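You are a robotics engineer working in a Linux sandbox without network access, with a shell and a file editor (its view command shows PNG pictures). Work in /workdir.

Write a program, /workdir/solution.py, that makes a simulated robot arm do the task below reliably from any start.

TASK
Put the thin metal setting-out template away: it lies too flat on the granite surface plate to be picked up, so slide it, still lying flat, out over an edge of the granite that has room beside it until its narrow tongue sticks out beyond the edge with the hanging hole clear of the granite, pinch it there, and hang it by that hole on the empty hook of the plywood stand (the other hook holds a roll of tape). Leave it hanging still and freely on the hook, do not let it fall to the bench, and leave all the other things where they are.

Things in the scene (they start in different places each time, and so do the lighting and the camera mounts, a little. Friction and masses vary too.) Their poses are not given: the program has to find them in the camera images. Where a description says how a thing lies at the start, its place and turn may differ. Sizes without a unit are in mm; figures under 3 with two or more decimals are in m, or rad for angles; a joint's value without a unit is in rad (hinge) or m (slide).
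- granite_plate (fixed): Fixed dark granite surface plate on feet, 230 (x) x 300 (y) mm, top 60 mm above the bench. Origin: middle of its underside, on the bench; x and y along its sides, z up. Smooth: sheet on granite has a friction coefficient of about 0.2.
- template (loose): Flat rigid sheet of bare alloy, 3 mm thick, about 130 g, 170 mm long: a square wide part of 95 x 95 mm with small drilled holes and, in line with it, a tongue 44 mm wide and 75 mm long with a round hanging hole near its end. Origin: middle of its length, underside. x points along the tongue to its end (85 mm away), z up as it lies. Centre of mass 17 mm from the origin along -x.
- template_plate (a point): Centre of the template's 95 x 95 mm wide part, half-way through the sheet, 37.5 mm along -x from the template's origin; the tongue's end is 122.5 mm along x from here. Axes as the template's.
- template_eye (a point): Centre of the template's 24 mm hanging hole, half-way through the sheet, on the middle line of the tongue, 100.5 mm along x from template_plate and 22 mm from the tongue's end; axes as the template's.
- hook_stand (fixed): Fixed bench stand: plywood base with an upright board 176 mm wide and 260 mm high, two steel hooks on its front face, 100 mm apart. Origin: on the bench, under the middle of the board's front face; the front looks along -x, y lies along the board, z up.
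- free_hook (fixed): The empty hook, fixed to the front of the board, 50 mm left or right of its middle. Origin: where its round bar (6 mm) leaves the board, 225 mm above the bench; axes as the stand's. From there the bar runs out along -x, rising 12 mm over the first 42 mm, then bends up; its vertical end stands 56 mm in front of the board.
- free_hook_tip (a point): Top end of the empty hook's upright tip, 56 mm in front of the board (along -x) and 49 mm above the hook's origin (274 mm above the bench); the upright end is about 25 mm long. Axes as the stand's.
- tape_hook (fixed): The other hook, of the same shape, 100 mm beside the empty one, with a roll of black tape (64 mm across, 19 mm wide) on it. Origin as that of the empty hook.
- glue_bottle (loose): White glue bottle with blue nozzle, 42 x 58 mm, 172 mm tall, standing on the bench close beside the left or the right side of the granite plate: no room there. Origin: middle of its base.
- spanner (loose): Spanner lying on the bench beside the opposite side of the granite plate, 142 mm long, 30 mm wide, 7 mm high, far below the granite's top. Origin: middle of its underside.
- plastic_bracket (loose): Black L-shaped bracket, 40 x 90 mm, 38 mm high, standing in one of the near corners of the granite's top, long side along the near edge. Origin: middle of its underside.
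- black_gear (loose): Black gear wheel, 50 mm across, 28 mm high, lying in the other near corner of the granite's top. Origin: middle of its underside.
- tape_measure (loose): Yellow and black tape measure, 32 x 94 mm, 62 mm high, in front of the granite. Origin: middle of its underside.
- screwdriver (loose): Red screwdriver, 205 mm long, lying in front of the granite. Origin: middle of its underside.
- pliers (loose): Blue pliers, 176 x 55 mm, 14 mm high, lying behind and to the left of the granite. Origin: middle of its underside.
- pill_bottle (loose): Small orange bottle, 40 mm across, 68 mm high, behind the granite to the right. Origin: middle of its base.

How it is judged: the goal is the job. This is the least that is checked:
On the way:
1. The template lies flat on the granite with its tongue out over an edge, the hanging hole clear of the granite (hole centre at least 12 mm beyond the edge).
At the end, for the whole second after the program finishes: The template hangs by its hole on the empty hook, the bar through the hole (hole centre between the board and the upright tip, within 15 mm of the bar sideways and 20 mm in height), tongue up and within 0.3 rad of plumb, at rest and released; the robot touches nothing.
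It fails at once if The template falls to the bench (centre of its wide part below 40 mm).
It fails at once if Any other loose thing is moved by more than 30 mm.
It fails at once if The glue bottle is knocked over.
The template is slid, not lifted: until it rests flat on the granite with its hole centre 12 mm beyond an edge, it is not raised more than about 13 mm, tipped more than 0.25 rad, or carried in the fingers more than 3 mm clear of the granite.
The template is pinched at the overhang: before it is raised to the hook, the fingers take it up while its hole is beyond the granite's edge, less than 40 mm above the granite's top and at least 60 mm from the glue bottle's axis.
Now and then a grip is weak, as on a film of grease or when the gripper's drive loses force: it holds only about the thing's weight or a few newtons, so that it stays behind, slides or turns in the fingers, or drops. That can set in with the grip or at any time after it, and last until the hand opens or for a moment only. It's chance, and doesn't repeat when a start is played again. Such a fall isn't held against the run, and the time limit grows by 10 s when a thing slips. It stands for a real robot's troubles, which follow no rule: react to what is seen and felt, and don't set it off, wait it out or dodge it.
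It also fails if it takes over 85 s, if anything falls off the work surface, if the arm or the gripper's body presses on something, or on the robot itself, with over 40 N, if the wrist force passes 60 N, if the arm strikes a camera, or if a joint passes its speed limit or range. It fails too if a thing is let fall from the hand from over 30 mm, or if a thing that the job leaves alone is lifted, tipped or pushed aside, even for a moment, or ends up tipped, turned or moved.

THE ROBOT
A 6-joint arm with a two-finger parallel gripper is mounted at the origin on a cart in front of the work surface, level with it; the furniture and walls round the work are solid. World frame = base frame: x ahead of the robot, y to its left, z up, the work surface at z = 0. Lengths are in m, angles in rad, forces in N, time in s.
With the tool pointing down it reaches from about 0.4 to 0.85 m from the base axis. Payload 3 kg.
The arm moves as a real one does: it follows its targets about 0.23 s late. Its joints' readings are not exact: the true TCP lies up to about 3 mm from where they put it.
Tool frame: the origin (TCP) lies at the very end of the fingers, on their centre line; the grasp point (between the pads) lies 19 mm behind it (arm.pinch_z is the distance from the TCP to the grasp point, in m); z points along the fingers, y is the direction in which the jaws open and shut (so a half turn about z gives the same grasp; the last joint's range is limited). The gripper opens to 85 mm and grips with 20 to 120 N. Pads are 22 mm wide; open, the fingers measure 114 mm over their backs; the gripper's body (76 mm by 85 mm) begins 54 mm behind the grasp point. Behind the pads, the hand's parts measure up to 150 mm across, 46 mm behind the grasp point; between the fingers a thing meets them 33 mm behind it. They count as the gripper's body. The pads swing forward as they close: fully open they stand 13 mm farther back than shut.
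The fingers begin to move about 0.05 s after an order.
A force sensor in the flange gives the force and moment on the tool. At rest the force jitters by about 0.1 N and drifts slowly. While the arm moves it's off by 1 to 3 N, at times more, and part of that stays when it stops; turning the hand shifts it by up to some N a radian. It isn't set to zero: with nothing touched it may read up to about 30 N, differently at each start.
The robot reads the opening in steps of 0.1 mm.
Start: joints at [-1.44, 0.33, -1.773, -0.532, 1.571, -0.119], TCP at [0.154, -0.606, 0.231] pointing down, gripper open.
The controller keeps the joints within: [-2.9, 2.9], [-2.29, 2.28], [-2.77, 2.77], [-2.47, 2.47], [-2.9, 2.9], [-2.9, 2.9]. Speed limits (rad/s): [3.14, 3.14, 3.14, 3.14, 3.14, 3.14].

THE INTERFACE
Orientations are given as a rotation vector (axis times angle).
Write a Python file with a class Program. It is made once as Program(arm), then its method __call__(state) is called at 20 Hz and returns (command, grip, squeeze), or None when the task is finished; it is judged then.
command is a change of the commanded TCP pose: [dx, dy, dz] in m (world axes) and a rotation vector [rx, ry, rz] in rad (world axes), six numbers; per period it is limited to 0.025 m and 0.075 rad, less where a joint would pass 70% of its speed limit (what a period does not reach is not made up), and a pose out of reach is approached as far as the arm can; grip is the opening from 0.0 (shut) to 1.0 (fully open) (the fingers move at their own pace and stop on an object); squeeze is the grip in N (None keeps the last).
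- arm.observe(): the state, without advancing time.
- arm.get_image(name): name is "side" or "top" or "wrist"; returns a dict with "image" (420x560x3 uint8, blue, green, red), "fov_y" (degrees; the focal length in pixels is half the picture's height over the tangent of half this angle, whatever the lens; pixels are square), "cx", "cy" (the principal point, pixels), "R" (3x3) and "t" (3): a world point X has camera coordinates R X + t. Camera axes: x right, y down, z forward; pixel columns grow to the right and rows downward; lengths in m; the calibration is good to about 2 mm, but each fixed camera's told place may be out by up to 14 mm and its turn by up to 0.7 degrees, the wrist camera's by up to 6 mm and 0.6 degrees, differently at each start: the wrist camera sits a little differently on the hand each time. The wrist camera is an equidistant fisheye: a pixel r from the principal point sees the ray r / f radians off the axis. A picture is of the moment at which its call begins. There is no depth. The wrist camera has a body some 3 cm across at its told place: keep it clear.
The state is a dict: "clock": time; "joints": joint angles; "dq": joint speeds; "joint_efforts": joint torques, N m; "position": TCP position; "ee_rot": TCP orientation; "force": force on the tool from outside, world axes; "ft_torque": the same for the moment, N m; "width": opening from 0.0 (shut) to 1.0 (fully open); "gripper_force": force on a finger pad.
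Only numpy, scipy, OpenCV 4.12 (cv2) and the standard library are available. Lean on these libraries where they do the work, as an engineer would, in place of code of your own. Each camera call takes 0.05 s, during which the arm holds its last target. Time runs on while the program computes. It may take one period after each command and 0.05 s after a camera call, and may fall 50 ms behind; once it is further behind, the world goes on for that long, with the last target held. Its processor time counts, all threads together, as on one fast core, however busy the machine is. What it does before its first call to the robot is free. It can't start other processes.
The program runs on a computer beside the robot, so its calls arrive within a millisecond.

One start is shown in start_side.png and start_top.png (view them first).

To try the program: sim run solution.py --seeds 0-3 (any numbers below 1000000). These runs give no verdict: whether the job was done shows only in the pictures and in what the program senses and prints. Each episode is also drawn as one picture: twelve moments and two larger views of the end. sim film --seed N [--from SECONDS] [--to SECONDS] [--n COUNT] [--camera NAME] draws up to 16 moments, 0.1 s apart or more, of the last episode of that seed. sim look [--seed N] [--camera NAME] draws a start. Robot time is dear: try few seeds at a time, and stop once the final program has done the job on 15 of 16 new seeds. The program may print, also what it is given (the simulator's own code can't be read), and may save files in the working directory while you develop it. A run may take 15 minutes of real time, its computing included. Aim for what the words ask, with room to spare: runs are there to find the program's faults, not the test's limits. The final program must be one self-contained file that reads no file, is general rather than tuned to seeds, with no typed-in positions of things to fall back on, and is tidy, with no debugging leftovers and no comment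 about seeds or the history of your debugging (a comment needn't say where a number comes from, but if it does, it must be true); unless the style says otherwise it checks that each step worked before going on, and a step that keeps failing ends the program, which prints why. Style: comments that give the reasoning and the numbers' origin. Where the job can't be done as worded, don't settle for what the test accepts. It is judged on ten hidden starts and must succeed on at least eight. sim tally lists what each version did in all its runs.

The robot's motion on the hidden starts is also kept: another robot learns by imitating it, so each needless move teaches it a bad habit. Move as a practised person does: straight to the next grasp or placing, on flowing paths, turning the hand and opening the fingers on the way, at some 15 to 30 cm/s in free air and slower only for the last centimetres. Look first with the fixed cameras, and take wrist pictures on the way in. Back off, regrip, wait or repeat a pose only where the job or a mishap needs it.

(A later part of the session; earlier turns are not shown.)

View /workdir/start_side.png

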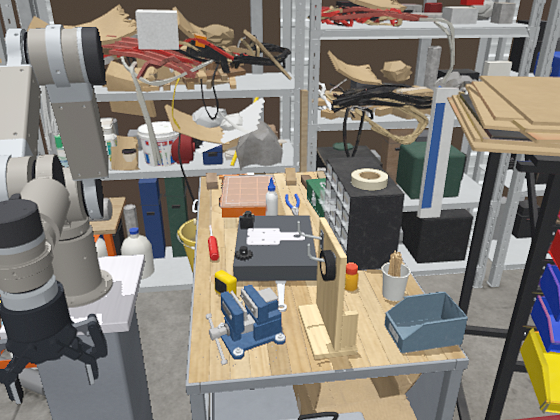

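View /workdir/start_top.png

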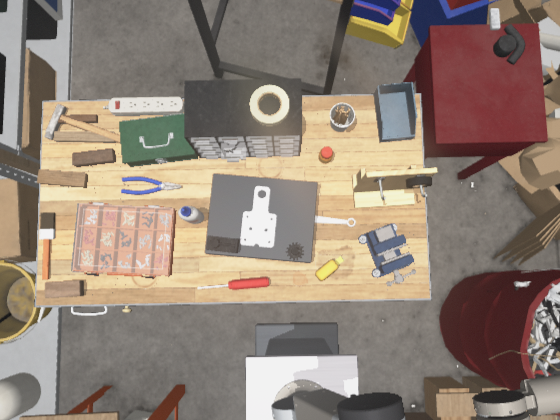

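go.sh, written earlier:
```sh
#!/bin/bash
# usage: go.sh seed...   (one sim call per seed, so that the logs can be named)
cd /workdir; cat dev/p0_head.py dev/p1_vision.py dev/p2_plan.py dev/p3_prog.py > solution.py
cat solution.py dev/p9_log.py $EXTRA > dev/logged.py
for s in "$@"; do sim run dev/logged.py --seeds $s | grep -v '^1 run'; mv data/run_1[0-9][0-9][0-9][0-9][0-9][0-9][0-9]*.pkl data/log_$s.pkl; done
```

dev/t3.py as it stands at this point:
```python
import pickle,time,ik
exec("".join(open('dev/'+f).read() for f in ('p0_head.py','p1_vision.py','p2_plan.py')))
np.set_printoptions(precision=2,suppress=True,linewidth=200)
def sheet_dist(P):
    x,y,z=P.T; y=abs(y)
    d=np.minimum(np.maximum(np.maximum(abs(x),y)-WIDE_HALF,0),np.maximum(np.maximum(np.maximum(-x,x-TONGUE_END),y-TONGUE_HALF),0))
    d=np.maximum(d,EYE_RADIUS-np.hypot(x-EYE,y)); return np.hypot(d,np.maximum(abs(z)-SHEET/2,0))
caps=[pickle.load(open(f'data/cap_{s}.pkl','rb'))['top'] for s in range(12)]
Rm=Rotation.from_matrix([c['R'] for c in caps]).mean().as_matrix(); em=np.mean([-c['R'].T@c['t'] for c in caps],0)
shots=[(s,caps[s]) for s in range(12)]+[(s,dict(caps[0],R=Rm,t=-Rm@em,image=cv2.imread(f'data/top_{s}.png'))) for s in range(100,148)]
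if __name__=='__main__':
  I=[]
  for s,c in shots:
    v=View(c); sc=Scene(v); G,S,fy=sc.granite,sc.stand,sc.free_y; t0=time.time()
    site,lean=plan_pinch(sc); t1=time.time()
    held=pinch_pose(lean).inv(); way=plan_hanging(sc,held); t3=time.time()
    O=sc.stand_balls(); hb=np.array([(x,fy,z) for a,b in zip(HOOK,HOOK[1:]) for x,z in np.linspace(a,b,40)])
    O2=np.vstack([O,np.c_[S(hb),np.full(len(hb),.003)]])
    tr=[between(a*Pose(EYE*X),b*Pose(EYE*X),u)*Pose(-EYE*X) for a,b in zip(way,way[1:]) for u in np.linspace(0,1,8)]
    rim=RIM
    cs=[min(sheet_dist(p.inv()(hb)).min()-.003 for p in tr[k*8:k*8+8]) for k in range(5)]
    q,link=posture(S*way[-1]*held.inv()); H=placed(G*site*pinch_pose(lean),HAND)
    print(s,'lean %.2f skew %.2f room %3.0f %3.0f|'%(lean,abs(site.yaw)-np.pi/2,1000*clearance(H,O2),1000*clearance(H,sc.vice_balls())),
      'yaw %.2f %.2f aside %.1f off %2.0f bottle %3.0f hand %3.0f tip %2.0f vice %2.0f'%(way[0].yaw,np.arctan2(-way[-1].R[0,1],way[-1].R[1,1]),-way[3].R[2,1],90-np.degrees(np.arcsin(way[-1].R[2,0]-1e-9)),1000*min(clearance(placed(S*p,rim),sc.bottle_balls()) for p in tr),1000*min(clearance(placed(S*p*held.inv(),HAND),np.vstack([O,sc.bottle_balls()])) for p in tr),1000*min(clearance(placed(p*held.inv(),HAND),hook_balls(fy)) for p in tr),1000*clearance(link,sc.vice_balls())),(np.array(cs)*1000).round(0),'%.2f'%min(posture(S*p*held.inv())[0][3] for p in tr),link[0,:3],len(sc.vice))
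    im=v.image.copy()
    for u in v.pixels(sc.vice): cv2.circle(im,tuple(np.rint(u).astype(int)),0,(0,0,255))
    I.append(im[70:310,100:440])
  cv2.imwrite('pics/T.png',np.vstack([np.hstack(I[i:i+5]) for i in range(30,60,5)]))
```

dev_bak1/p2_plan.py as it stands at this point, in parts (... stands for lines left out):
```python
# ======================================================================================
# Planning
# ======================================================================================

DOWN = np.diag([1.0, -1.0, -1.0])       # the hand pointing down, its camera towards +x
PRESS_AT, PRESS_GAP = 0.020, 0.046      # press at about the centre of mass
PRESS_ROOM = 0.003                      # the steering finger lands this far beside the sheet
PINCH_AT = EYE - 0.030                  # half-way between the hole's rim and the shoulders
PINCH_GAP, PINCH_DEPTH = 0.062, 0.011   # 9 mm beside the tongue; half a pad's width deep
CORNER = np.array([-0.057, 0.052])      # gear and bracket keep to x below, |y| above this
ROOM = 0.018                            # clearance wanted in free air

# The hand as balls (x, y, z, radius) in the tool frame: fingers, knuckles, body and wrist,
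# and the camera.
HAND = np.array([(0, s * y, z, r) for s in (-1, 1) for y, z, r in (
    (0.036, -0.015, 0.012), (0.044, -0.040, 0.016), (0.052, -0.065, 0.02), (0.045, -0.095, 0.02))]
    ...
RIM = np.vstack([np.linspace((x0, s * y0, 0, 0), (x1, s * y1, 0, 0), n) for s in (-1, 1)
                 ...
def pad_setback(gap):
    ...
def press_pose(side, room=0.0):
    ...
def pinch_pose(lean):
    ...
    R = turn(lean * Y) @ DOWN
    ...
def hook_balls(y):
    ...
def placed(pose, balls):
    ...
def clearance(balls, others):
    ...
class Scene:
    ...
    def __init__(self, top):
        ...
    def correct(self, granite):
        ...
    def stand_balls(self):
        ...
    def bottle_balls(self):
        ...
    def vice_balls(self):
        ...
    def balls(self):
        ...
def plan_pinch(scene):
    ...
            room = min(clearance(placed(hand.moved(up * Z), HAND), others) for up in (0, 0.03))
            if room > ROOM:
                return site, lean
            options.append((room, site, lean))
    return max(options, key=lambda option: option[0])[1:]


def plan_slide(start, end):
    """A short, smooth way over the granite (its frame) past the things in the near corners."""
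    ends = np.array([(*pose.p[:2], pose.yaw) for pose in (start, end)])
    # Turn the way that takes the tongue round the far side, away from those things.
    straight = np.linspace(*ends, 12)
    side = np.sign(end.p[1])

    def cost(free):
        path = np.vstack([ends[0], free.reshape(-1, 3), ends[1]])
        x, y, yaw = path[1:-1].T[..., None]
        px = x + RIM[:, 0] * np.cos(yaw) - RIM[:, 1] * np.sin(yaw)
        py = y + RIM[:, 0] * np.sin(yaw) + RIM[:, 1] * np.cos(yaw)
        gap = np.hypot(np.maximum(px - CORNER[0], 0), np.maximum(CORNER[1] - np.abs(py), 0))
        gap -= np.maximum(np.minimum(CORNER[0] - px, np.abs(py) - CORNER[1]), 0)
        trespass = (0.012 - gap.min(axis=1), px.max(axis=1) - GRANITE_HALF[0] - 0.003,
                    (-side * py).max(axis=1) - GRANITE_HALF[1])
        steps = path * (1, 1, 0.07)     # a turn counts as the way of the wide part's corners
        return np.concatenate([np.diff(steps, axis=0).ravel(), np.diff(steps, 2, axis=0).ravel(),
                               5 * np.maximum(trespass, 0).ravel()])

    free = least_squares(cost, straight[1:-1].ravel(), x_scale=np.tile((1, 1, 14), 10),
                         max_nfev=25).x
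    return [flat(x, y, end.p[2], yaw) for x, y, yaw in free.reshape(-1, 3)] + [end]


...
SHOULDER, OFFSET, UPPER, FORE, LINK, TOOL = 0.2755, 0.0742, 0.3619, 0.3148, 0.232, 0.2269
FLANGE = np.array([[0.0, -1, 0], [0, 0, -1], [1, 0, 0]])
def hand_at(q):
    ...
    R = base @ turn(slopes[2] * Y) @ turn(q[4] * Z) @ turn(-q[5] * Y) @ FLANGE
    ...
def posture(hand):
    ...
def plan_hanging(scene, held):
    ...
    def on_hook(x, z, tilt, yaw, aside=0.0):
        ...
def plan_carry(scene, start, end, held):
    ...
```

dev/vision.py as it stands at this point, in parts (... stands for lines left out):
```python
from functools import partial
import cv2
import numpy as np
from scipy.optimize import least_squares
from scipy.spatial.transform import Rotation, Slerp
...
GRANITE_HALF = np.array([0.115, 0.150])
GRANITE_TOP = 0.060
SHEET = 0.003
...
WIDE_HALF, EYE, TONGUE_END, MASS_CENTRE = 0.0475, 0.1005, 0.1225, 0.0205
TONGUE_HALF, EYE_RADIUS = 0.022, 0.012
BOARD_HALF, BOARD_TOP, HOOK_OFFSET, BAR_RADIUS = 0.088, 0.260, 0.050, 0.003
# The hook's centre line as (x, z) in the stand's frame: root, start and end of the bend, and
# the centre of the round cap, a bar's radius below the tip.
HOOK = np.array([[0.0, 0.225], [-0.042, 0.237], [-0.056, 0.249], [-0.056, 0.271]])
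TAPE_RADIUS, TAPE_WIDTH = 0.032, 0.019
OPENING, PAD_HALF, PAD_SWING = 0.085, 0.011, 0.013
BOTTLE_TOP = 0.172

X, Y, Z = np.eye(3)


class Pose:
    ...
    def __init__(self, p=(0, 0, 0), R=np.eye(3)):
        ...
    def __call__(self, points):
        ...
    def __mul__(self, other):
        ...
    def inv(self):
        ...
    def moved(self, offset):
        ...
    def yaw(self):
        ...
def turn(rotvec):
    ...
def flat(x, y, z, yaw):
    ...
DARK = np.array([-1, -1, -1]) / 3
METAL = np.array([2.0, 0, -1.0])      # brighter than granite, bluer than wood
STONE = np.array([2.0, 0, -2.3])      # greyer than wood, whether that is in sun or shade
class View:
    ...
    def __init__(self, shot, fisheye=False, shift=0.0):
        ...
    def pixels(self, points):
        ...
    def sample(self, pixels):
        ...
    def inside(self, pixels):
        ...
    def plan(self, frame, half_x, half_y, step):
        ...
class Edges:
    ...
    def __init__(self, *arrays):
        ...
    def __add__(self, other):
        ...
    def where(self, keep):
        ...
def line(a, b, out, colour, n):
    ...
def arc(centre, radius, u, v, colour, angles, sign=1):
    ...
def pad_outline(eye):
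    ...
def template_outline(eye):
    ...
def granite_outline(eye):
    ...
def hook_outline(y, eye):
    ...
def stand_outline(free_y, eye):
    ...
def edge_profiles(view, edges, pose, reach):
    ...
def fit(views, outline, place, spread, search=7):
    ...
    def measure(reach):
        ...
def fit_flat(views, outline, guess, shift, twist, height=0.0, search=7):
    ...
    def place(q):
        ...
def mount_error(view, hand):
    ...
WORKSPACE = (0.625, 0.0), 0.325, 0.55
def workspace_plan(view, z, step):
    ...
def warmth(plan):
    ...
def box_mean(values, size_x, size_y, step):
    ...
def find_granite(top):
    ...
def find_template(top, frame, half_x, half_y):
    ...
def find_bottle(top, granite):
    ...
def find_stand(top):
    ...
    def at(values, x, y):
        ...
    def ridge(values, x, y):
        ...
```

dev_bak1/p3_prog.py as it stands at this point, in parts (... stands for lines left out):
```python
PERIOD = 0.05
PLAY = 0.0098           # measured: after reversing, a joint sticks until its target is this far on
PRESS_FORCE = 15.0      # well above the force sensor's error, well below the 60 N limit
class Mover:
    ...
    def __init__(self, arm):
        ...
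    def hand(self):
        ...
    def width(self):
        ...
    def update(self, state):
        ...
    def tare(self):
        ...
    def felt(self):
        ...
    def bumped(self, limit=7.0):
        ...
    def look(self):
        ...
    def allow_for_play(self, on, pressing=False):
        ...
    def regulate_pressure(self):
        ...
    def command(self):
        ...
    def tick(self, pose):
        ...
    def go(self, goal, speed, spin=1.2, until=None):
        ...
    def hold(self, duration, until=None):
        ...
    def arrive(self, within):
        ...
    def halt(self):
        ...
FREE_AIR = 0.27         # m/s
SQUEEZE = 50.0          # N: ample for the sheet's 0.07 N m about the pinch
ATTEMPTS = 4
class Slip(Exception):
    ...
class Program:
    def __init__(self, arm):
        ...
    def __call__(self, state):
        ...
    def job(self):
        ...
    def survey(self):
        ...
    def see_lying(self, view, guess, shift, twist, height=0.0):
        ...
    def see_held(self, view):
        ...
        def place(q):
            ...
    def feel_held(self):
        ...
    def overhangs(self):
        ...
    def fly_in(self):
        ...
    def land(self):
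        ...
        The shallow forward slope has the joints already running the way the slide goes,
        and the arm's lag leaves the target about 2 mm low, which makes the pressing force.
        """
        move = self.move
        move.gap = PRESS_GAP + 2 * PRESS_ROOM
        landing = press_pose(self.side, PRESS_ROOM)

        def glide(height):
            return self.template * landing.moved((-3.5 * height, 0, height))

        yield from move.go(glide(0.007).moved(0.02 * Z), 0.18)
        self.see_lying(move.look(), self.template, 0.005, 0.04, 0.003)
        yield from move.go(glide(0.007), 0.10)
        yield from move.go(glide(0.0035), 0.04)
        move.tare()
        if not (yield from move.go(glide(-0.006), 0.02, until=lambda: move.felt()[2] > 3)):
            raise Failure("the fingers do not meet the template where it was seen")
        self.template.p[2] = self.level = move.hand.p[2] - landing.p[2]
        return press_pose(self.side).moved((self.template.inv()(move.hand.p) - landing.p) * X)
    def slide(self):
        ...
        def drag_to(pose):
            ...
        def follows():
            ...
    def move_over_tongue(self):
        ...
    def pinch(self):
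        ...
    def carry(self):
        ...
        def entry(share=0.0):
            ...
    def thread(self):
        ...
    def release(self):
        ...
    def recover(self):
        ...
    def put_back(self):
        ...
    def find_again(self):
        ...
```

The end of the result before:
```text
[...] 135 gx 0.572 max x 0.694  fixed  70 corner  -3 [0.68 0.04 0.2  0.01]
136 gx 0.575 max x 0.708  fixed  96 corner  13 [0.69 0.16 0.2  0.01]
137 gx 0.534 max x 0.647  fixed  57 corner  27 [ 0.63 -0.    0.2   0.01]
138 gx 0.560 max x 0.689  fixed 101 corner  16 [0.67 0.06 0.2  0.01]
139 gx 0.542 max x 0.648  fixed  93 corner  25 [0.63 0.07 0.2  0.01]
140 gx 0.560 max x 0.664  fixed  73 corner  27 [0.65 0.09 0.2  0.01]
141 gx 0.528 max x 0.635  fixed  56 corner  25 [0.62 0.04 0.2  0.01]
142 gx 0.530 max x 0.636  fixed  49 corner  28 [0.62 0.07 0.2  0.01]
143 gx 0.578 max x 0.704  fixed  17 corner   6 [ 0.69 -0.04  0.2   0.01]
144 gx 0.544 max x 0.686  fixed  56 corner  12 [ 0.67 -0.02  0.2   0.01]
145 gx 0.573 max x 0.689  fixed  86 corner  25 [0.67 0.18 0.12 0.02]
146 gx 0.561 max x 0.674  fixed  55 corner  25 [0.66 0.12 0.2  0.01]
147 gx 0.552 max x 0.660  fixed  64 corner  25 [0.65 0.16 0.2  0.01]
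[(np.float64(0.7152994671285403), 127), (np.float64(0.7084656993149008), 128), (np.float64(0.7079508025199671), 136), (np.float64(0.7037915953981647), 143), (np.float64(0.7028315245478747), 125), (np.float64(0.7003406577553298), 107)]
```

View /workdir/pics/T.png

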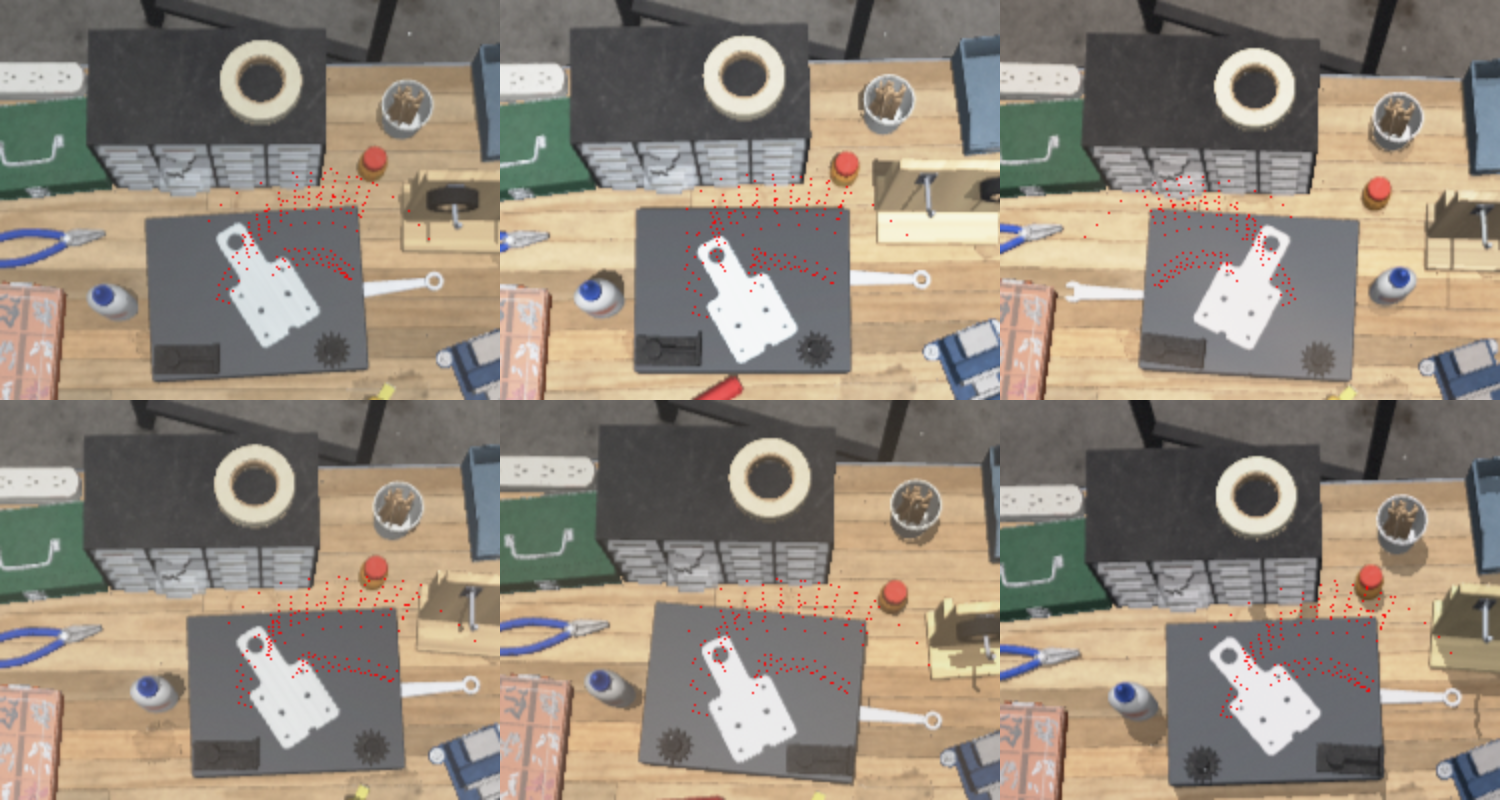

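```bash
cd /workdir && export OMP_NUM_THREADS=1; cat > dev/t8.py <<'EOF'
exec(open('dev/t3.py').read().split("if __name__")[0])
R=[]
for s,c in shots:
    v=View(c); sc=Scene(v); site,lean=plan_pinch(sc); G=sc.granite
    T=find_template(v,G*Pose((GRANITE_TOP+SHEET/2)*Z),*GRANITE_HALF); st=G.inv()*T; way=[st]+plan_slide(st,site); b=np.sign(site.yaw-st.yaw)
    def foot(x,room): return np.array([(x+dx,-b*(WIDE_HALF+room+dy),0) for dx,dy in ((-.011,0),(.011,0),(.011,.0145),(-.011,.0145))])
    F=[st(foot(PRESS_AT-.0245,.003)),st(foot(PRESS_AT,.003))]+[w(foot(PRESS_AT,0)) for w in way[1:]]
    def gap(P): return (np.hypot(np.maximum(P[:,0]-CORNER[0],0),np.maximum(CORNER[1]-abs(P[:,1]),0))-np.maximum(np.minimum(CORNER[0]-P[:,0],abs(P[:,1])-CORNER[1]),0)).min()
    g=[gap(f) for f in F]; gs=min(gap(w(RIM[:,:3])) for w in way[1:])
    step=.0007; im,pl=v.plan(G*Pose((GRANITE_TOP+.015)*Z),.13,.16,step); im=(255*np.clip((im-20)/200,0,1)**.6).astype('u1').copy()
    for f in F: cv2.polylines(im,[np.rint((f[:,1::-1]+(.16,.13))/step).astype(int)],True,(0,0,255))
    im=im[::-1,::-1].copy(); cv2.putText(im,'%d'%s,(5,25),0,.8,(0,255,0),2)
    R.append((min(g),s,g[0],g[1],min(g[2:]),gs,gap(st(RIM[:,:3])),im,st))
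R.sort(key=lambda r:r[0])
for r in R[:20]: print(r[1],(np.array(r[2:7])*1000).round(),r[8].p[:2]*1000,'%.2f'%r[8].yaw)
P=np.array([(*r[8].p[:2],r[8].yaw) for r in R]); print(P.min(0)*1000,P.max(0)*1000)
cv2.imwrite('pics/T.png',np.vstack([np.hstack([r[7] for r in R[i:i+4]]) for i in (0,4,8)]))
EOF
python3 dev/t8.py
```

View /workdir/pics/T.png

```text
134 [-10.  14.  38.   5.  -1.] [-36.5    9.62] 0.24
131 [ -9.  15.  28.   4. -16.] [-43.06  23.46] 0.11
125 [-5. -6. 24. 11. -1.] [-38.34  -1.46] 0.56
101 [-6. 10. 32. 11.  7.] [-20.49 -11.06] -0.55
3 [-5. 19. 38.  4. -4.] [-40.37  11.55] 0.10
112 [-3. 20. 44. 11.  6.] [-21.74   2.34] 0.37
143 [ 1. 15. 34. 11. 15.] [-16.71   2.65] 0.54
106 [ 2. 24. 43. 11. 16.] [-12.38  -4.95] -0.46
120 [ 2. 26. 58. 10. -7.] [-27.71  10.54] -0.19
103 [ 3. 26. 45. 11. 13.] [-15.22   4.96] 0.39
5 [ 4. 27. 59.  7. -6.] [-24.82 -10.41] 0.21
128 [  5.   4.  24.  10. -10.] [-40.94 -13.02] 0.52
9 [ 5.  9. 30. 12. 16.] [-16.75   3.17] 0.63
8 [ 7.  9. 32. 11.  2.] [-26.31 -10.06] 0.48
135 [ 9.  9. 29.  7.  3.] [-23.57 -14.12] 0.57
107 [ 9. 11. 23.  7. 19.] [-13.12  -0.76] 0.67
2 [10. 11. 23.  5. 18.] [-10.28  -6.64] 0.72
104 [ 12.  13.  37.  10. -10.] [-31.98 -18.33] 0.34
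1 [12. 36. 57.  7. -0.] [-36.62  -0.06] -0.14
136 [14. 21. 37.  8.  5.] [-16.98  14.63] -0.43
[ -43.06  -49.75 -723.6 ] [ -9.36  46.58 716.1 ]
```

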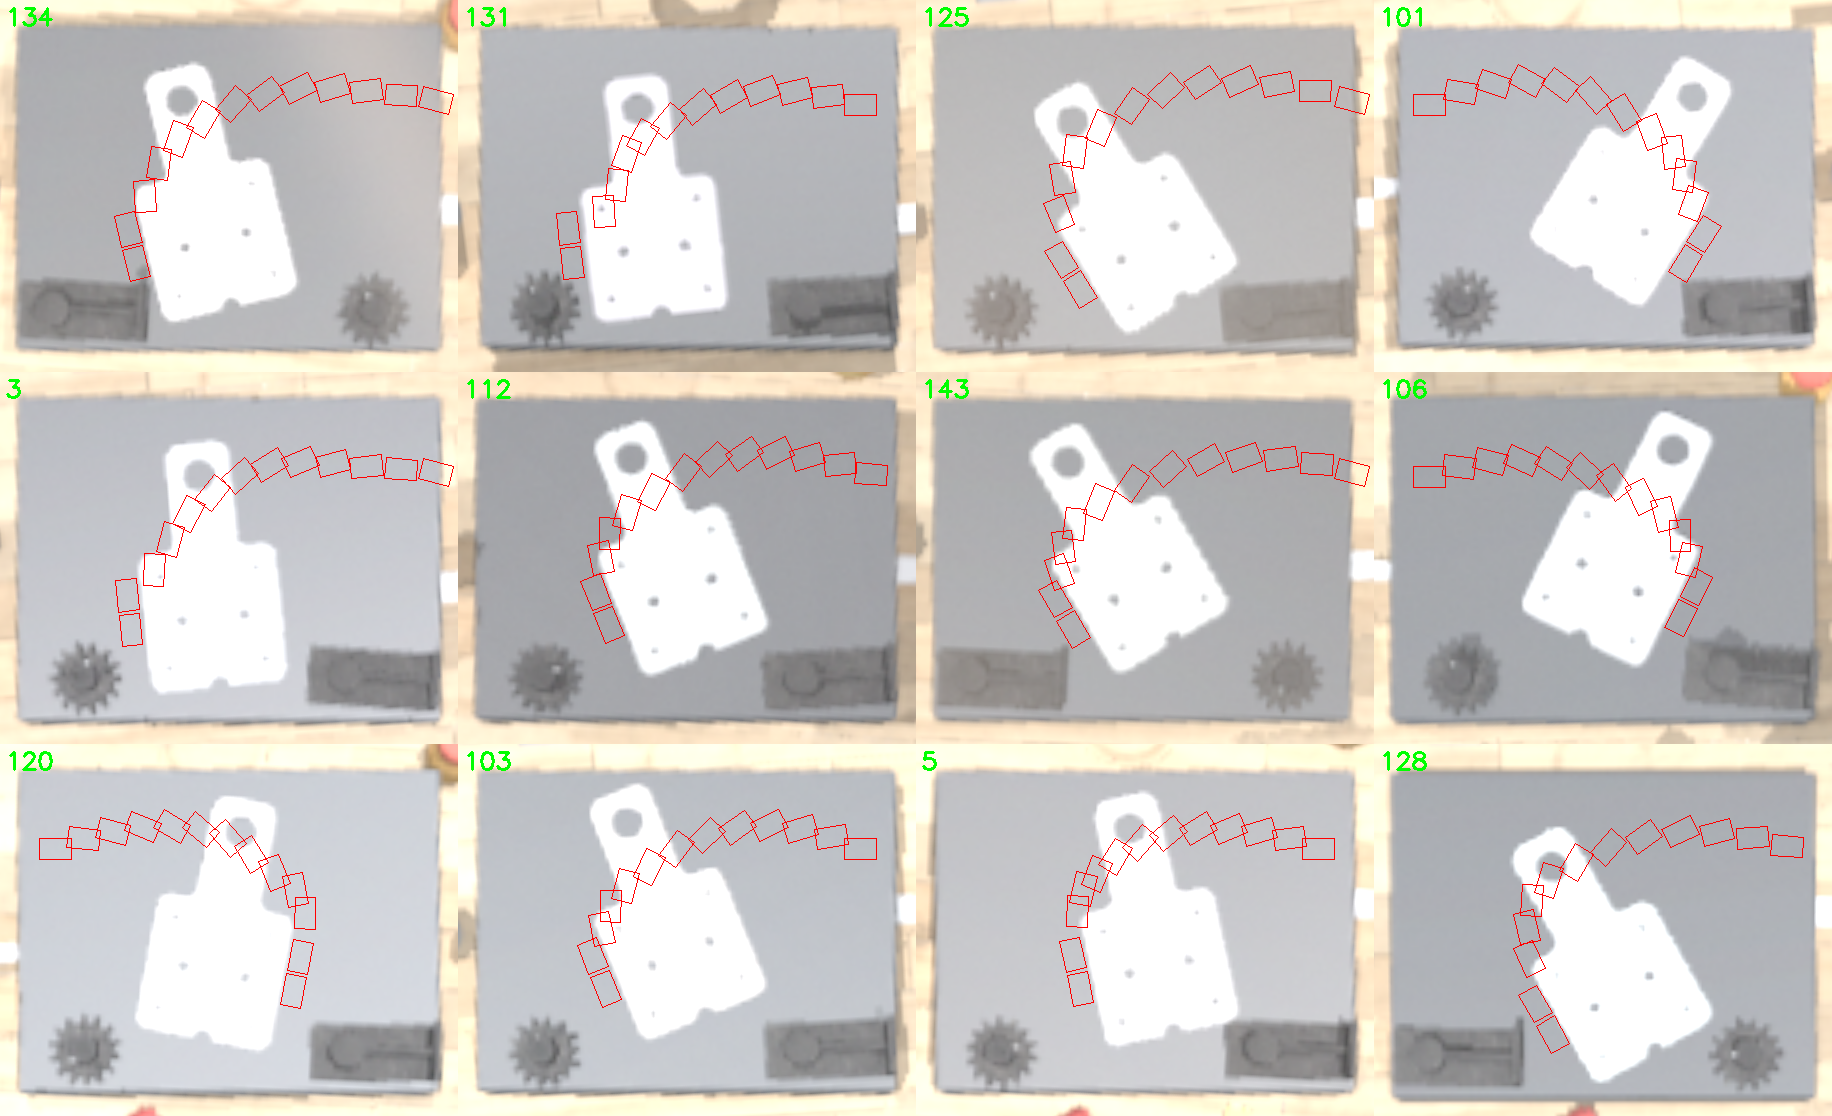

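```bash
cd /workdir && python3 - <<'EOF'
import pickle,numpy as np
np.set_printoptions(precision=1,suppress=True,linewidth=200,floatmode='fixed')
for s in (0,5):
  log,pics=pickle.load(open(f'data/log_{s}.pkl','rb')); f0=log[60]['force']
  for l in log:
    if 3.6<=l['clock']<=5.9: print('%.2f'%l['clock'],l['position']*1000,'lag',(l['position']-l['cp'])*1000,'Fz %.1f'%(l['force']-f0)[2],'dq',l['dq']*100)
  print()
EOF
```

```text
3.69 [550.3  55.0 129.7] lag [11.8 -1.4 45.3] Fz -0.7 dq [  1.1  31.2 -22.3 -53.0  -0.3   0.1]
3.74 [548.7  55.2 122.9] lag [10.9 -1.0 44.6] Fz 0.5 dq [  0.0  32.7 -21.9 -55.1  -0.1   0.0]
3.79 [547.0  55.3 115.5] lag [ 9.1 -0.9 42.0] Fz 0.4 dq [ -0.1  36.6 -22.9 -60.2   0.1   0.2]
3.84 [545.3  55.3 107.8] lag [ 6.5 -0.9 38.0] Fz 0.2 dq [  0.1  38.2 -20.6 -58.7   0.0  -0.1]
3.89 [543.7  55.4 100.4] lag [ 3.8 -1.1 33.4] Fz -0.4 dq [ -0.0  37.4 -17.1 -53.7  -0.1   0.1]
3.94 [542.5  55.5  93.7] lag [ 1.2 -1.3 28.8] Fz -1.0 dq [ -0.0  35.0 -12.0 -46.9  -0.0  -0.3]
3.99 [541.8  55.5  87.8] lag [-1.2 -1.6 24.2] Fz 0.7 dq [  0.0  31.6  -7.4 -39.3   0.1   0.2]
4.04 [541.6  55.5  82.7] lag [-3.4 -2.1 19.8] Fz 0.0 dq [ -0.1  28.4  -3.1 -31.4   0.1  -3.4]
4.09 [541.9  55.5  78.5] lag [-4.9 -2.5 16.1] Fz 0.1 dq [ -0.1  26.0   0.3 -25.3   1.1  -0.2]
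4.14 [541.9  55.8  74.4] lag [-6.5 -2.6 12.4] Fz 0.1 dq [ -0.0  23.2   0.4 -17.7   2.4  -0.1]
4.19 [541.3  56.0  70.3] lag [-8.5 -2.8  8.7] Fz -0.0 dq [ -0.3  19.4  -0.1 -10.8   0.4  -0.3]
4.24 [540.7  56.1  66.5] lag [-10.5  -2.9   5.4] Fz 0.0 dq [-0.1 16.6  5.0 -5.6  0.9 -0.2]
4.29 [541.8  56.1  64.5] lag [-10.4  -3.2   3.7] Fz -0.6 dq [-0.0 13.6 11.0 -3.3  0.3  0.0]
4.34 [543.8  56.5  63.5] lag [-9.3 -3.1  2.9] Fz -0.9 dq [ 2.0 11.2 11.9 -1.3  0.5 -0.1]
4.39 [545.8  57.0  62.8] lag [-8.3 -2.7  2.6] Fz -0.5 dq [ 2.0  9.6 11.7 -0.1  0.5 -0.1]
4.44 [547.7  57.5  62.4] lag [-7.3 -2.5  2.4] Fz -0.2 dq [ 2.1  8.2 10.6 -0.4  0.4 -0.3]
4.49 [549.4  58.0  62.1] lag [-6.5 -2.2  2.3] Fz 0.0 dq [2.0 7.0 9.5 0.0 0.3 0.2]
4.54 [551.0  58.4  61.9] lag [-5.8 -2.0  2.4] Fz 0.0 dq [ 1.6  5.9  8.7 -0.2 -0.0  0.2]
4.59 [552.5  58.8  61.8] lag [-5.3 -1.8  2.6] Fz -0.4 dq [1.3 5.3 7.9 0.0 0.2 4.3]
4.64 [553.9  59.1  61.7] lag [-4.8 -1.7  2.8] Fz -0.5 dq [ 1.1  5.0  7.5 -0.1  0.0  2.3]
4.69 [555.2  59.4  61.7] lag [-4.4 -1.6  3.0] Fz -0.0 dq [1.1 4.8 7.0 0.1 0.1 1.3]
4.74 [556.5  59.7  61.7] lag [-4.0 -1.6  3.3] Fz -0.4 dq [ 1.1  4.6  6.9 -0.1  0.3  1.9]
4.79 [557.6  59.9  61.5] lag [-3.8 -1.5  3.4] Fz -0.4 dq [ 1.2  4.5  6.7  4.8 -0.1  1.4]
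4.84 [558.2  60.2  60.8] lag [-4.2 -1.5  3.0] Fz -0.0 dq [0.8 4.6 6.5 4.7 0.1 1.4]
4.89 [559.0  60.4  60.3] lag [-4.4 -1.5  2.7] Fz -0.5 dq [1.0 4.2 6.5 3.6 0.1 1.5]
4.94 [559.8  60.7  59.9] lag [-4.5 -1.5  2.6] Fz -0.3 dq [0.9 4.3 6.5 3.2 0.1 1.2]
4.99 [560.6  60.9  59.5] lag [-4.5 -1.4  2.5] Fz -0.2 dq [1.0 4.3 6.8 3.2 0.2 1.0]
5.04 [561.5  61.1  59.1] lag [-4.6 -1.4  2.4] Fz 0.2 dq [0.9 4.2 6.6 2.9 0.1 1.1]
5.09 [562.3  61.4  58.8] lag [-4.7 -1.4  2.3] Fz -0.3 dq [0.7 3.8 6.4 2.9 0.3 1.0]
5.14 [563.2  61.6  58.5] lag [-4.7 -1.4  2.3] Fz -0.9 dq [0.7 4.3 6.5 2.6 0.1 1.0]
5.19 [564.1  61.8  58.2] lag [-4.8 -1.4  2.2] Fz 0.9 dq [0.9 4.2 6.6 2.5 0.0 0.8]
5.24 [565.2  62.0  58.1] lag [-4.6 -1.5  2.2] Fz 4.2 dq [1.0 3.9 7.0 1.6 0.4 0.9]
5.29 [566.3  62.3  58.0] lag [-4.5 -1.8  2.2] Fz 7.3 dq [0.8 3.6 6.8 1.8 0.4 0.9]
5.34 [568.2  62.9  58.8] lag [-3.6  0.4  3.1] Fz 17.9 dq [-0.1  3.0  8.7  0.8  0.1 -0.0]
5.39 [569.5  63.0  58.9] lag [-3.5 -0.3  3.2] Fz 21.4 dq [1.1 3.2 7.2 3.6 0.0 0.3]
5.44 [570.5  63.3  58.9] lag [-3.9 -1.2  3.1] Fz 21.7 dq [  1.2   3.3   7.6   4.1   0.1 -17.8]
5.49 [571.6  63.7  59.0] lag [-4.7 -2.5  3.1] Fz 21.2 dq [  1.9   2.8   8.0   5.3   0.1 -26.5]
5.54 [572.8  64.2  59.0] lag [-5.7 -3.9  3.1] Fz 20.7 dq [  2.2   3.1   9.0   6.7   0.1 -35.8]
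5.59 [574.0  64.9  59.0] lag [-6.8 -5.5  3.0] Fz 21.0 dq [  2.8   3.3  10.3   8.4  -0.2 -47.8]
5.64 [575.3  65.7  59.0] lag [-8.1 -7.4  3.0] Fz 21.2 dq [  4.3   3.6  12.5  10.1  -3.6 -57.5]
5.69 [576.9  66.6  59.0] lag [-9.3 -9.6  3.0] Fz 22.0 dq [  5.1   4.3  14.4  11.9  -3.2 -64.3]
5.74 [578.7  68.0  59.1] lag [-12.1 -14.2   3.0] Fz 22.2 dq [  6.3   5.0  16.3  13.1  -2.0 -68.7]
5.84 [582.9  71.6  59.1] lag [-10.7 -14.8   3.0] Fz 21.3 dq [  7.0   5.3  16.8  13.4  -1.7 -62.3]
5.89 [584.8  73.6  59.1] lag [-10.7 -16.4   3.0] Fz 21.6 dq [  8.2   5.9  18.6  14.0  -1.8 -61.9]

3.65 [503.3  69.4 133.6] lag [ 8.0 -1.3 49.2] Fz -2.3 dq [  3.5  45.7 -18.2 -62.9  -0.2   2.2]
3.70 [502.6  70.1 126.0] lag [ 7.7 -0.5 48.1] Fz -0.2 dq [  1.7  48.0 -18.6 -66.6  -0.1   0.5]
3.75 [501.7  70.3 117.7] lag [ 6.8 -0.3 44.8] Fz -0.3 dq [  0.5  53.1 -19.5 -73.1  -0.1  -0.2]
3.80 [500.7  70.3 109.2] lag [ 5.1 -0.5 39.9] Fz -1.0 dq [  0.0  53.4 -17.8 -70.9  -0.1  -0.1]
3.85 [499.8  70.4 101.2] lag [ 3.1 -0.8 34.6] Fz -1.3 dq [ -0.0  50.7 -14.9 -65.4   0.0  -0.1]
3.90 [499.0  70.3  93.9] lag [ 1.0 -1.2 29.4] Fz -2.3 dq [ -0.1  46.3 -10.7 -56.9   0.1   0.1]
3.95 [498.6  70.3  87.6] lag [-1.1 -1.6 24.4] Fz -0.8 dq [  0.1  40.5  -6.5 -47.0   0.5   0.1]
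4.00 [498.5  70.3  82.3] lag [-3.1 -2.1 19.8] Fz -1.3 dq [  0.2  35.0  -2.5 -37.6   0.1   0.3]
4.05 [498.9  70.3  78.0] lag [-4.6 -2.6 16.0] Fz 0.0 dq [  0.2  29.7  -0.0 -28.9  -0.2   0.2]
4.10 [498.9  70.4  74.0] lag [-6.2 -2.9 12.5] Fz -0.0 dq [  1.8  26.1  -0.2 -21.1  -2.4  -0.1]
4.15 [498.3  70.7  70.1] lag [-8.2 -3.0  9.0] Fz -1.2 dq [  2.4  21.6   0.2 -13.4  -1.6   1.3]
4.20 [497.7  71.2  66.6] lag [-10.1  -2.8   5.8] Fz -1.4 dq [ 2.6 17.9  5.3 -7.3 -0.5  4.2]
4.25 [498.8  71.7  64.6] lag [-10.1  -2.6   4.1] Fz -0.6 dq [ 2.2 14.4 10.8 -4.6 -0.6  1.8]
4.30 [500.7  72.2  63.5] lag [-9.1 -2.3  3.3] Fz -0.4 dq [ 1.9 11.8 11.7 -2.3 -0.7  2.5]
4.35 [502.6  72.7  62.7] lag [-8.1 -2.1  2.8] Fz -0.3 dq [ 1.9 10.2 11.4 -0.2 -0.1  1.9]
4.40 [504.4  73.1  62.2] lag [-7.3 -1.9  2.5] Fz -0.0 dq [ 1.7  8.5 10.1  0.3 -0.2  1.9]
4.45 [506.1  73.5  61.8] lag [-6.5 -1.7  2.4] Fz -0.2 dq [ 1.4  6.8  9.1 -0.3 -0.3  1.9]
4.50 [507.6  73.8  61.6] lag [-5.9 -1.6  2.5] Fz -0.8 dq [ 1.1  6.0  8.3 -0.2 -0.3  1.4]
4.55 [509.1  74.1  61.4] lag [-5.3 -1.6  2.6] Fz -0.9 dq [ 1.0  5.4  7.8 -0.2 -0.3  1.0]
4.60 [510.5  74.4  61.3] lag [-4.9 -1.5  2.8] Fz -0.7 dq [ 1.1  5.1  7.2 -0.2 -0.2  1.4]
4.65 [511.8  74.7  61.3] lag [-4.5 -1.5  3.0] Fz -1.3 dq [ 1.2  4.7  7.0 -0.1 -0.1  1.3]
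4.70 [513.1  74.9  61.2] lag [-4.1 -1.5  3.3] Fz -0.8 dq [ 1.1  4.4  6.9  0.1 -0.3  1.1]
4.75 [514.3  75.2  61.2] lag [-3.8 -1.5  3.5] Fz -0.5 dq [ 0.8  4.0  6.8  2.8 -0.1  1.1]
4.80 [515.0  75.4  60.6] lag [-4.0 -1.5  3.2] Fz -1.7 dq [0.9 4.2 6.3 5.5 0.1 0.8]
4.85 [515.7  75.6  60.0] lag [-4.3 -1.5  2.8] Fz -1.3 dq [1.0 4.2 6.4 3.9 0.1 1.2]
4.90 [516.5  75.9  59.6] lag [-4.4 -1.5  2.7] Fz -1.3 dq [0.9 4.1 6.3 3.5 0.1 1.0]
4.95 [517.3  76.1  59.2] lag [-4.5 -1.5  2.6] Fz -0.7 dq [ 0.8  3.9  6.4  3.5 -0.1  0.8]
5.00 [518.2  76.3  58.8] lag [-4.6 -1.5  2.4] Fz -0.3 dq [0.7 3.9 6.5 3.4 0.2 0.8]
5.05 [519.0  76.6  58.4] lag [-4.6 -1.5  2.4] Fz -0.8 dq [ 0.8  4.0  6.1  2.9 -0.0  1.1]
5.10 [519.9  76.8  58.1] lag [-4.7 -1.5  2.3] Fz 0.1 dq [ 0.8  3.7  6.4  2.7 -0.4  1.1]
5.15 [521.0  76.9  58.0] lag [-4.9 -1.4  2.3] Fz 4.9 dq [ 0.9  3.5  6.8  2.0 -0.5  1.0]
5.20 [522.1  77.1  58.0] lag [-5.5 -1.2  2.2] Fz 8.0 dq [ 0.6  3.6  6.7  2.0 -0.4  1.0]
5.25 [524.0  76.9  58.7] lag [-6.5  4.0  3.0] Fz 20.0 dq [ 2.1  2.7  8.5  0.6 -0.5  2.3]
5.30 [525.3  77.3  58.8] lag [-7.8  4.8  3.1] Fz 20.4 dq [ 0.3  3.3  7.8  4.2 -0.1  8.9]
5.35 [526.7  77.3  58.8] lag [-9.5  5.4  3.0] Fz 21.5 dq [ 0.2  3.4  9.4  5.9  0.1 16.4]
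5.40 [528.2  77.4  58.9] lag [-11.2   6.1   3.0] Fz 21.4 dq [-0.2  3.5 11.4  8.4  0.2 27.3]
5.45 [530.1  77.4  58.9] lag [-12.4   6.9   2.9] Fz 20.9 dq [-0.0  3.9 13.7 10.6 -0.1 39.8]
5.50 [532.2  77.4  58.9] lag [-13.3   7.7   2.9] Fz 22.1 dq [ 0.1  4.3 16.3 13.4 -0.0 52.8]
5.55 [534.6  77.5  58.9] lag [-13.7   8.5   2.9] Fz 21.0 dq [-1.0  4.9 18.0 15.1  0.5 65.0]
5.60 [537.3  77.0  58.9] lag [-13.6   9.1   2.8] Fz 21.2 dq [-2.3  5.0 19.6 16.9 -0.0 74.0]
5.65 [540.1  76.4  58.9] lag [-13.0   7.4   2.9] Fz 20.3 dq [-2.6  5.1 20.4 17.5 -0.2 79.8]
5.70 [543.0  75.7  59.0] lag [-12.3   8.1   2.9] Fz 20.6 dq [-2.9  5.3 20.2 17.8 -0.0 83.6]
5.75 [545.7  74.9  59.0] lag [-11.5   8.8   2.9] Fz 20.4 dq [-3.3  5.0 19.5 17.4  0.1 85.0]
5.80 [548.4  74.0  59.0] lag [-11.9  11.5   2.8] Fz 20.2 dq [-3.6  4.6 18.7 16.5 -0.3 85.0]
5.90 [553.1  71.8  59.1] lag [-9.5 12.2  2.8] Fz 19.9 dq [-4.0  3.6 14.4 13.4  0.7 73.2]
```

```bash
cd /workdir && python3 - <<'EOF'
p=open('dev/p2_plan.py').read()
p=p.replace('''def plan_slide(start, end):''','''def corner_gap(x, y):
    """The distance, in the granite's frame, from the near corners' gear and bracket."""
    ahead, inside = x - CORNER[0], CORNER[1] - np.abs(y)
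    return (np.hypot(np.maximum(ahead, 0), np.maximum(inside, 0))
            + np.minimum(np.maximum(ahead, inside), 0))


def plan_landing(start, bend):
    """How far ahead of PRESS_AT the fingers touch down, and the height their glide starts at.

    Where the steering finger would come down close to a corner, the glide is made a little
    shorter and moved up the sheet, as far as the pad still meets the straight of the edge.
    """
    for ahead, height in np.linspace((0, 0.007), (0.009, 0.0055), 5):
        heel = [(PRESS_AT + ahead - GLIDE * height - PAD_HALF,
                 -bend * (WIDE_HALF + PRESS_ROOM + out), 0) for out in (0, FINGER_THICKNESS)]
        if corner_gap(*start(heel).T[:2]).min() > 0.008:
            break
    return ahead, height


def plan_slide(start, end):''')
p=p.replace('''        gap = np.hypot(np.maximum(px - CORNER[0], 0), np.maximum(CORNER[1] - np.abs(py), 0))
        gap -= np.maximum(np.minimum(CORNER[0] - px, np.abs(py) - CORNER[1]), 0)
        trespass = (0.012 - gap.min(axis=1), px.max(axis=1) - GRANITE_HALF[0] - 0.003,
''','''        trespass = (0.012 - corner_gap(px, py).min(axis=1),
                    px.max(axis=1) - GRANITE_HALF[0] - 0.003,
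''')
p=p.replace('''PINCH_AT = EYE''','''GLIDE = 3.5                             # the landing runs this far forward per unit of descent
PINCH_AT = EYE''')
open('dev/p2_plan.py','w').write(p)
p=open('dev/p1_vision.py').read()
p=p.replace("OPENING, PAD_HALF, PAD_SWING = 0.085, 0.011, 0.013","OPENING, PAD_HALF, PAD_SWING, FINGER_THICKNESS = 0.085, 0.011, 0.013, 0.0145")
open('dev/p1_vision.py','w').write(p)
p=open('dev/p3_prog.py').read()
p=p.replace('''        def glide(height):
            return self.template * landing.moved((-3.5 * height, 0, height))

        yield from move.go(glide(0.007).moved(0.02 * Z), 0.18)
        self.see_lying(move.look(), self.template, 0.005, 0.04, 0.003)
        yield from move.go(glide(0.007), 0.10)
''','''        ahead, start = plan_landing(self.scene.granite.inv() * self.template, self.bend)

        def glide(height):
            return self.template * landing.moved((ahead - GLIDE * height, 0, height))

        yield from move.go(glide(start).moved(0.02 * Z), 0.18)
        if not self.see_lying(move.look(), self.template, 0.005, 0.04, 0.003):
            raise Mishap("the template is not where it was seen")
        yield from move.go(glide(start), 0.10)
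''')
open('dev/p3_prog.py','w').write(p)
EOF
bash dev/go.sh 134 138 | grep -v held
```

```text
seed 134: ran (22.25 s, 0.1 s of it while the program computed)
  peaks (forces smoothed over 0.04 s; joint_speed as a share of its limit): {'wrist_N': 42.59, 'joint_speed': 0.46}
  printed:
    0.00 pad [ 3.9 -3.1  1.2] 0.93
    3.20 granite [ 2.6 16.4 -4.5 -5.6] 0.91
    3.20 template [-0.  -0.5  2.5 -0.2] 0.89
    3.65 template [-0.1 -0.4  2.3 -1.3] 0.98
    5.70 template [ 0.5  0.7 -4.2  0. ] 0.68
    6.30 template [0.6 0.2 3.7 0. ] 0.81
    6.90 template [ 0.5 -0.2  5.6  0. ] 0.78
    7.75 template [ 0.2 -0.4  4.   0. ] 0.76
    8.15 template [ -0.6  -1.7 -17.6   0. ] 0.69
    11.50 stand [ 0.9 -1.6  2.2 -0.6] 0.76
    12.00 hook [  0.7  -2.4   0.3 -13.4] 0.90
    16.00 template [ 9.9 64.3  1.1 25.2  1.8 -2.7] 0.33
    16.15 template [ 9.8 68.5  0.8  9.6  2.2 -3.1] 0.35
    16.30 template [10.9 57.6  4.5  4.6  2.1 -1.6] 0.45
    16.45 template [10.2 64.5  2.6  6.8  2.2 -2.4] 0.39
    16.60 template [10.3 63.9  3.   7.2  2.2 -2.4] 0.40
    16.75 template [10.  65.2 -1.7  4.6  2.1 -2.1] 0.38
    16.90 template [10.4 64.   2.2  6.8  2.2 -2.4] 0.37
    17.05 template [10.2 65.7  0.7  5.5  2.2 -2.6] 0.39
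    17.20 template [11.1 58.1  5.   6.4  2.2 -1.9] 0.40
    17.35 template [10.3 64.8  2.6  6.   2.2 -2.6] 0.39
    17.50 template [10.4 64.6  2.6  7.3  2.2 -2.6] 0.37
    17.65 template [12.1 29.2  0.5  7.2  2.4  5.1] 0.45
    17.80 template [10.8 56.6  0.1  4.8  2.2 -0.9] 0.44
    17.95 template [10.4 64.5  2.2  6.5  2.2 -2.5] 0.38
    18.10 template [11.9 33.  -5.9  5.4  2.4  4.9] 0.44
    18.25 template [10.4 64.4  3.7  6.6  2.2 -2.7] 0.39
    18.40 template [10.9 56.4  0.8  4.6  2.2 -0.8] 0.44
    18.55 template [11.7 42.3  2.7  6.4  2.3  1.9] 0.44
    18.70 template [11.  57.3  4.   7.2  2.3 -1.4] 0.39
    18.85 template [10.7 57.5  0.8  5.1  2.2 -1. ] 0.43
    19.00 template [10.6 61.5  1.6  5.9  2.2 -2. ] 0.37
    At 19.0 s the template is not to be seen on the hook.
    20.90 template [ 5.7 -7.8 19.8  0. ] 0.21
    Stopped: the template is no longer lying flat on the granite
    lean 0.26 side -1
seed 134 drawn, picture: /workdir/pics/film_22_134.png
seed 138: ran (18.39 s, 0.09 s of it while the program computed)
  peaks (forces smoothed over 0.04 s; joint_speed as a share of its limit): {'wrist_N': 29.9, 'joint_speed': 0.36}
  printed:
    0.00 pad [ 3.6 -6.  -1.9] 1.00
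    2.99 granite [-1.6  6.  -7.3 -3.6] 0.90
    2.99 template [-1.1 -0.6 -3.8  0. ] 0.96
    3.39 template [ 0.2  0.2 -0.9 -0.9] 0.96
    5.59 template [-0.3 -0.2 -3.8  0. ] 0.78
    6.59 template [ -0.3  -0.2 -14.9   0. ] 0.80
    7.04 template [ -0.3  -0.3 -18.1   0. ] 0.77
    7.79 template [ -0.2  -0.3 -18.1   0. ] 0.74
    8.49 template [-0.9  1.2 24.4  0. ] 0.73
    12.14 stand [ -2.2  -1.4 -10.   -1.9] 0.77
    12.54 hook [ 0.2  0.   9.1 -0.3] 0.94
    16.74 template [16.2 -1.7 -3.2 11.6  1.1  0.1] 0.85
    16.89 template [16.2 -1.8 -3.6 11.   1.1  0.1] 0.73
    17.04 template [16.2 -1.3 -3.9 11.1  1.1  0.1] 0.73
    The template hangs still on the hook.
    lean 0.58 side 1
seed 138 drawn, picture: /workdir/pics/film_23_138.png
```

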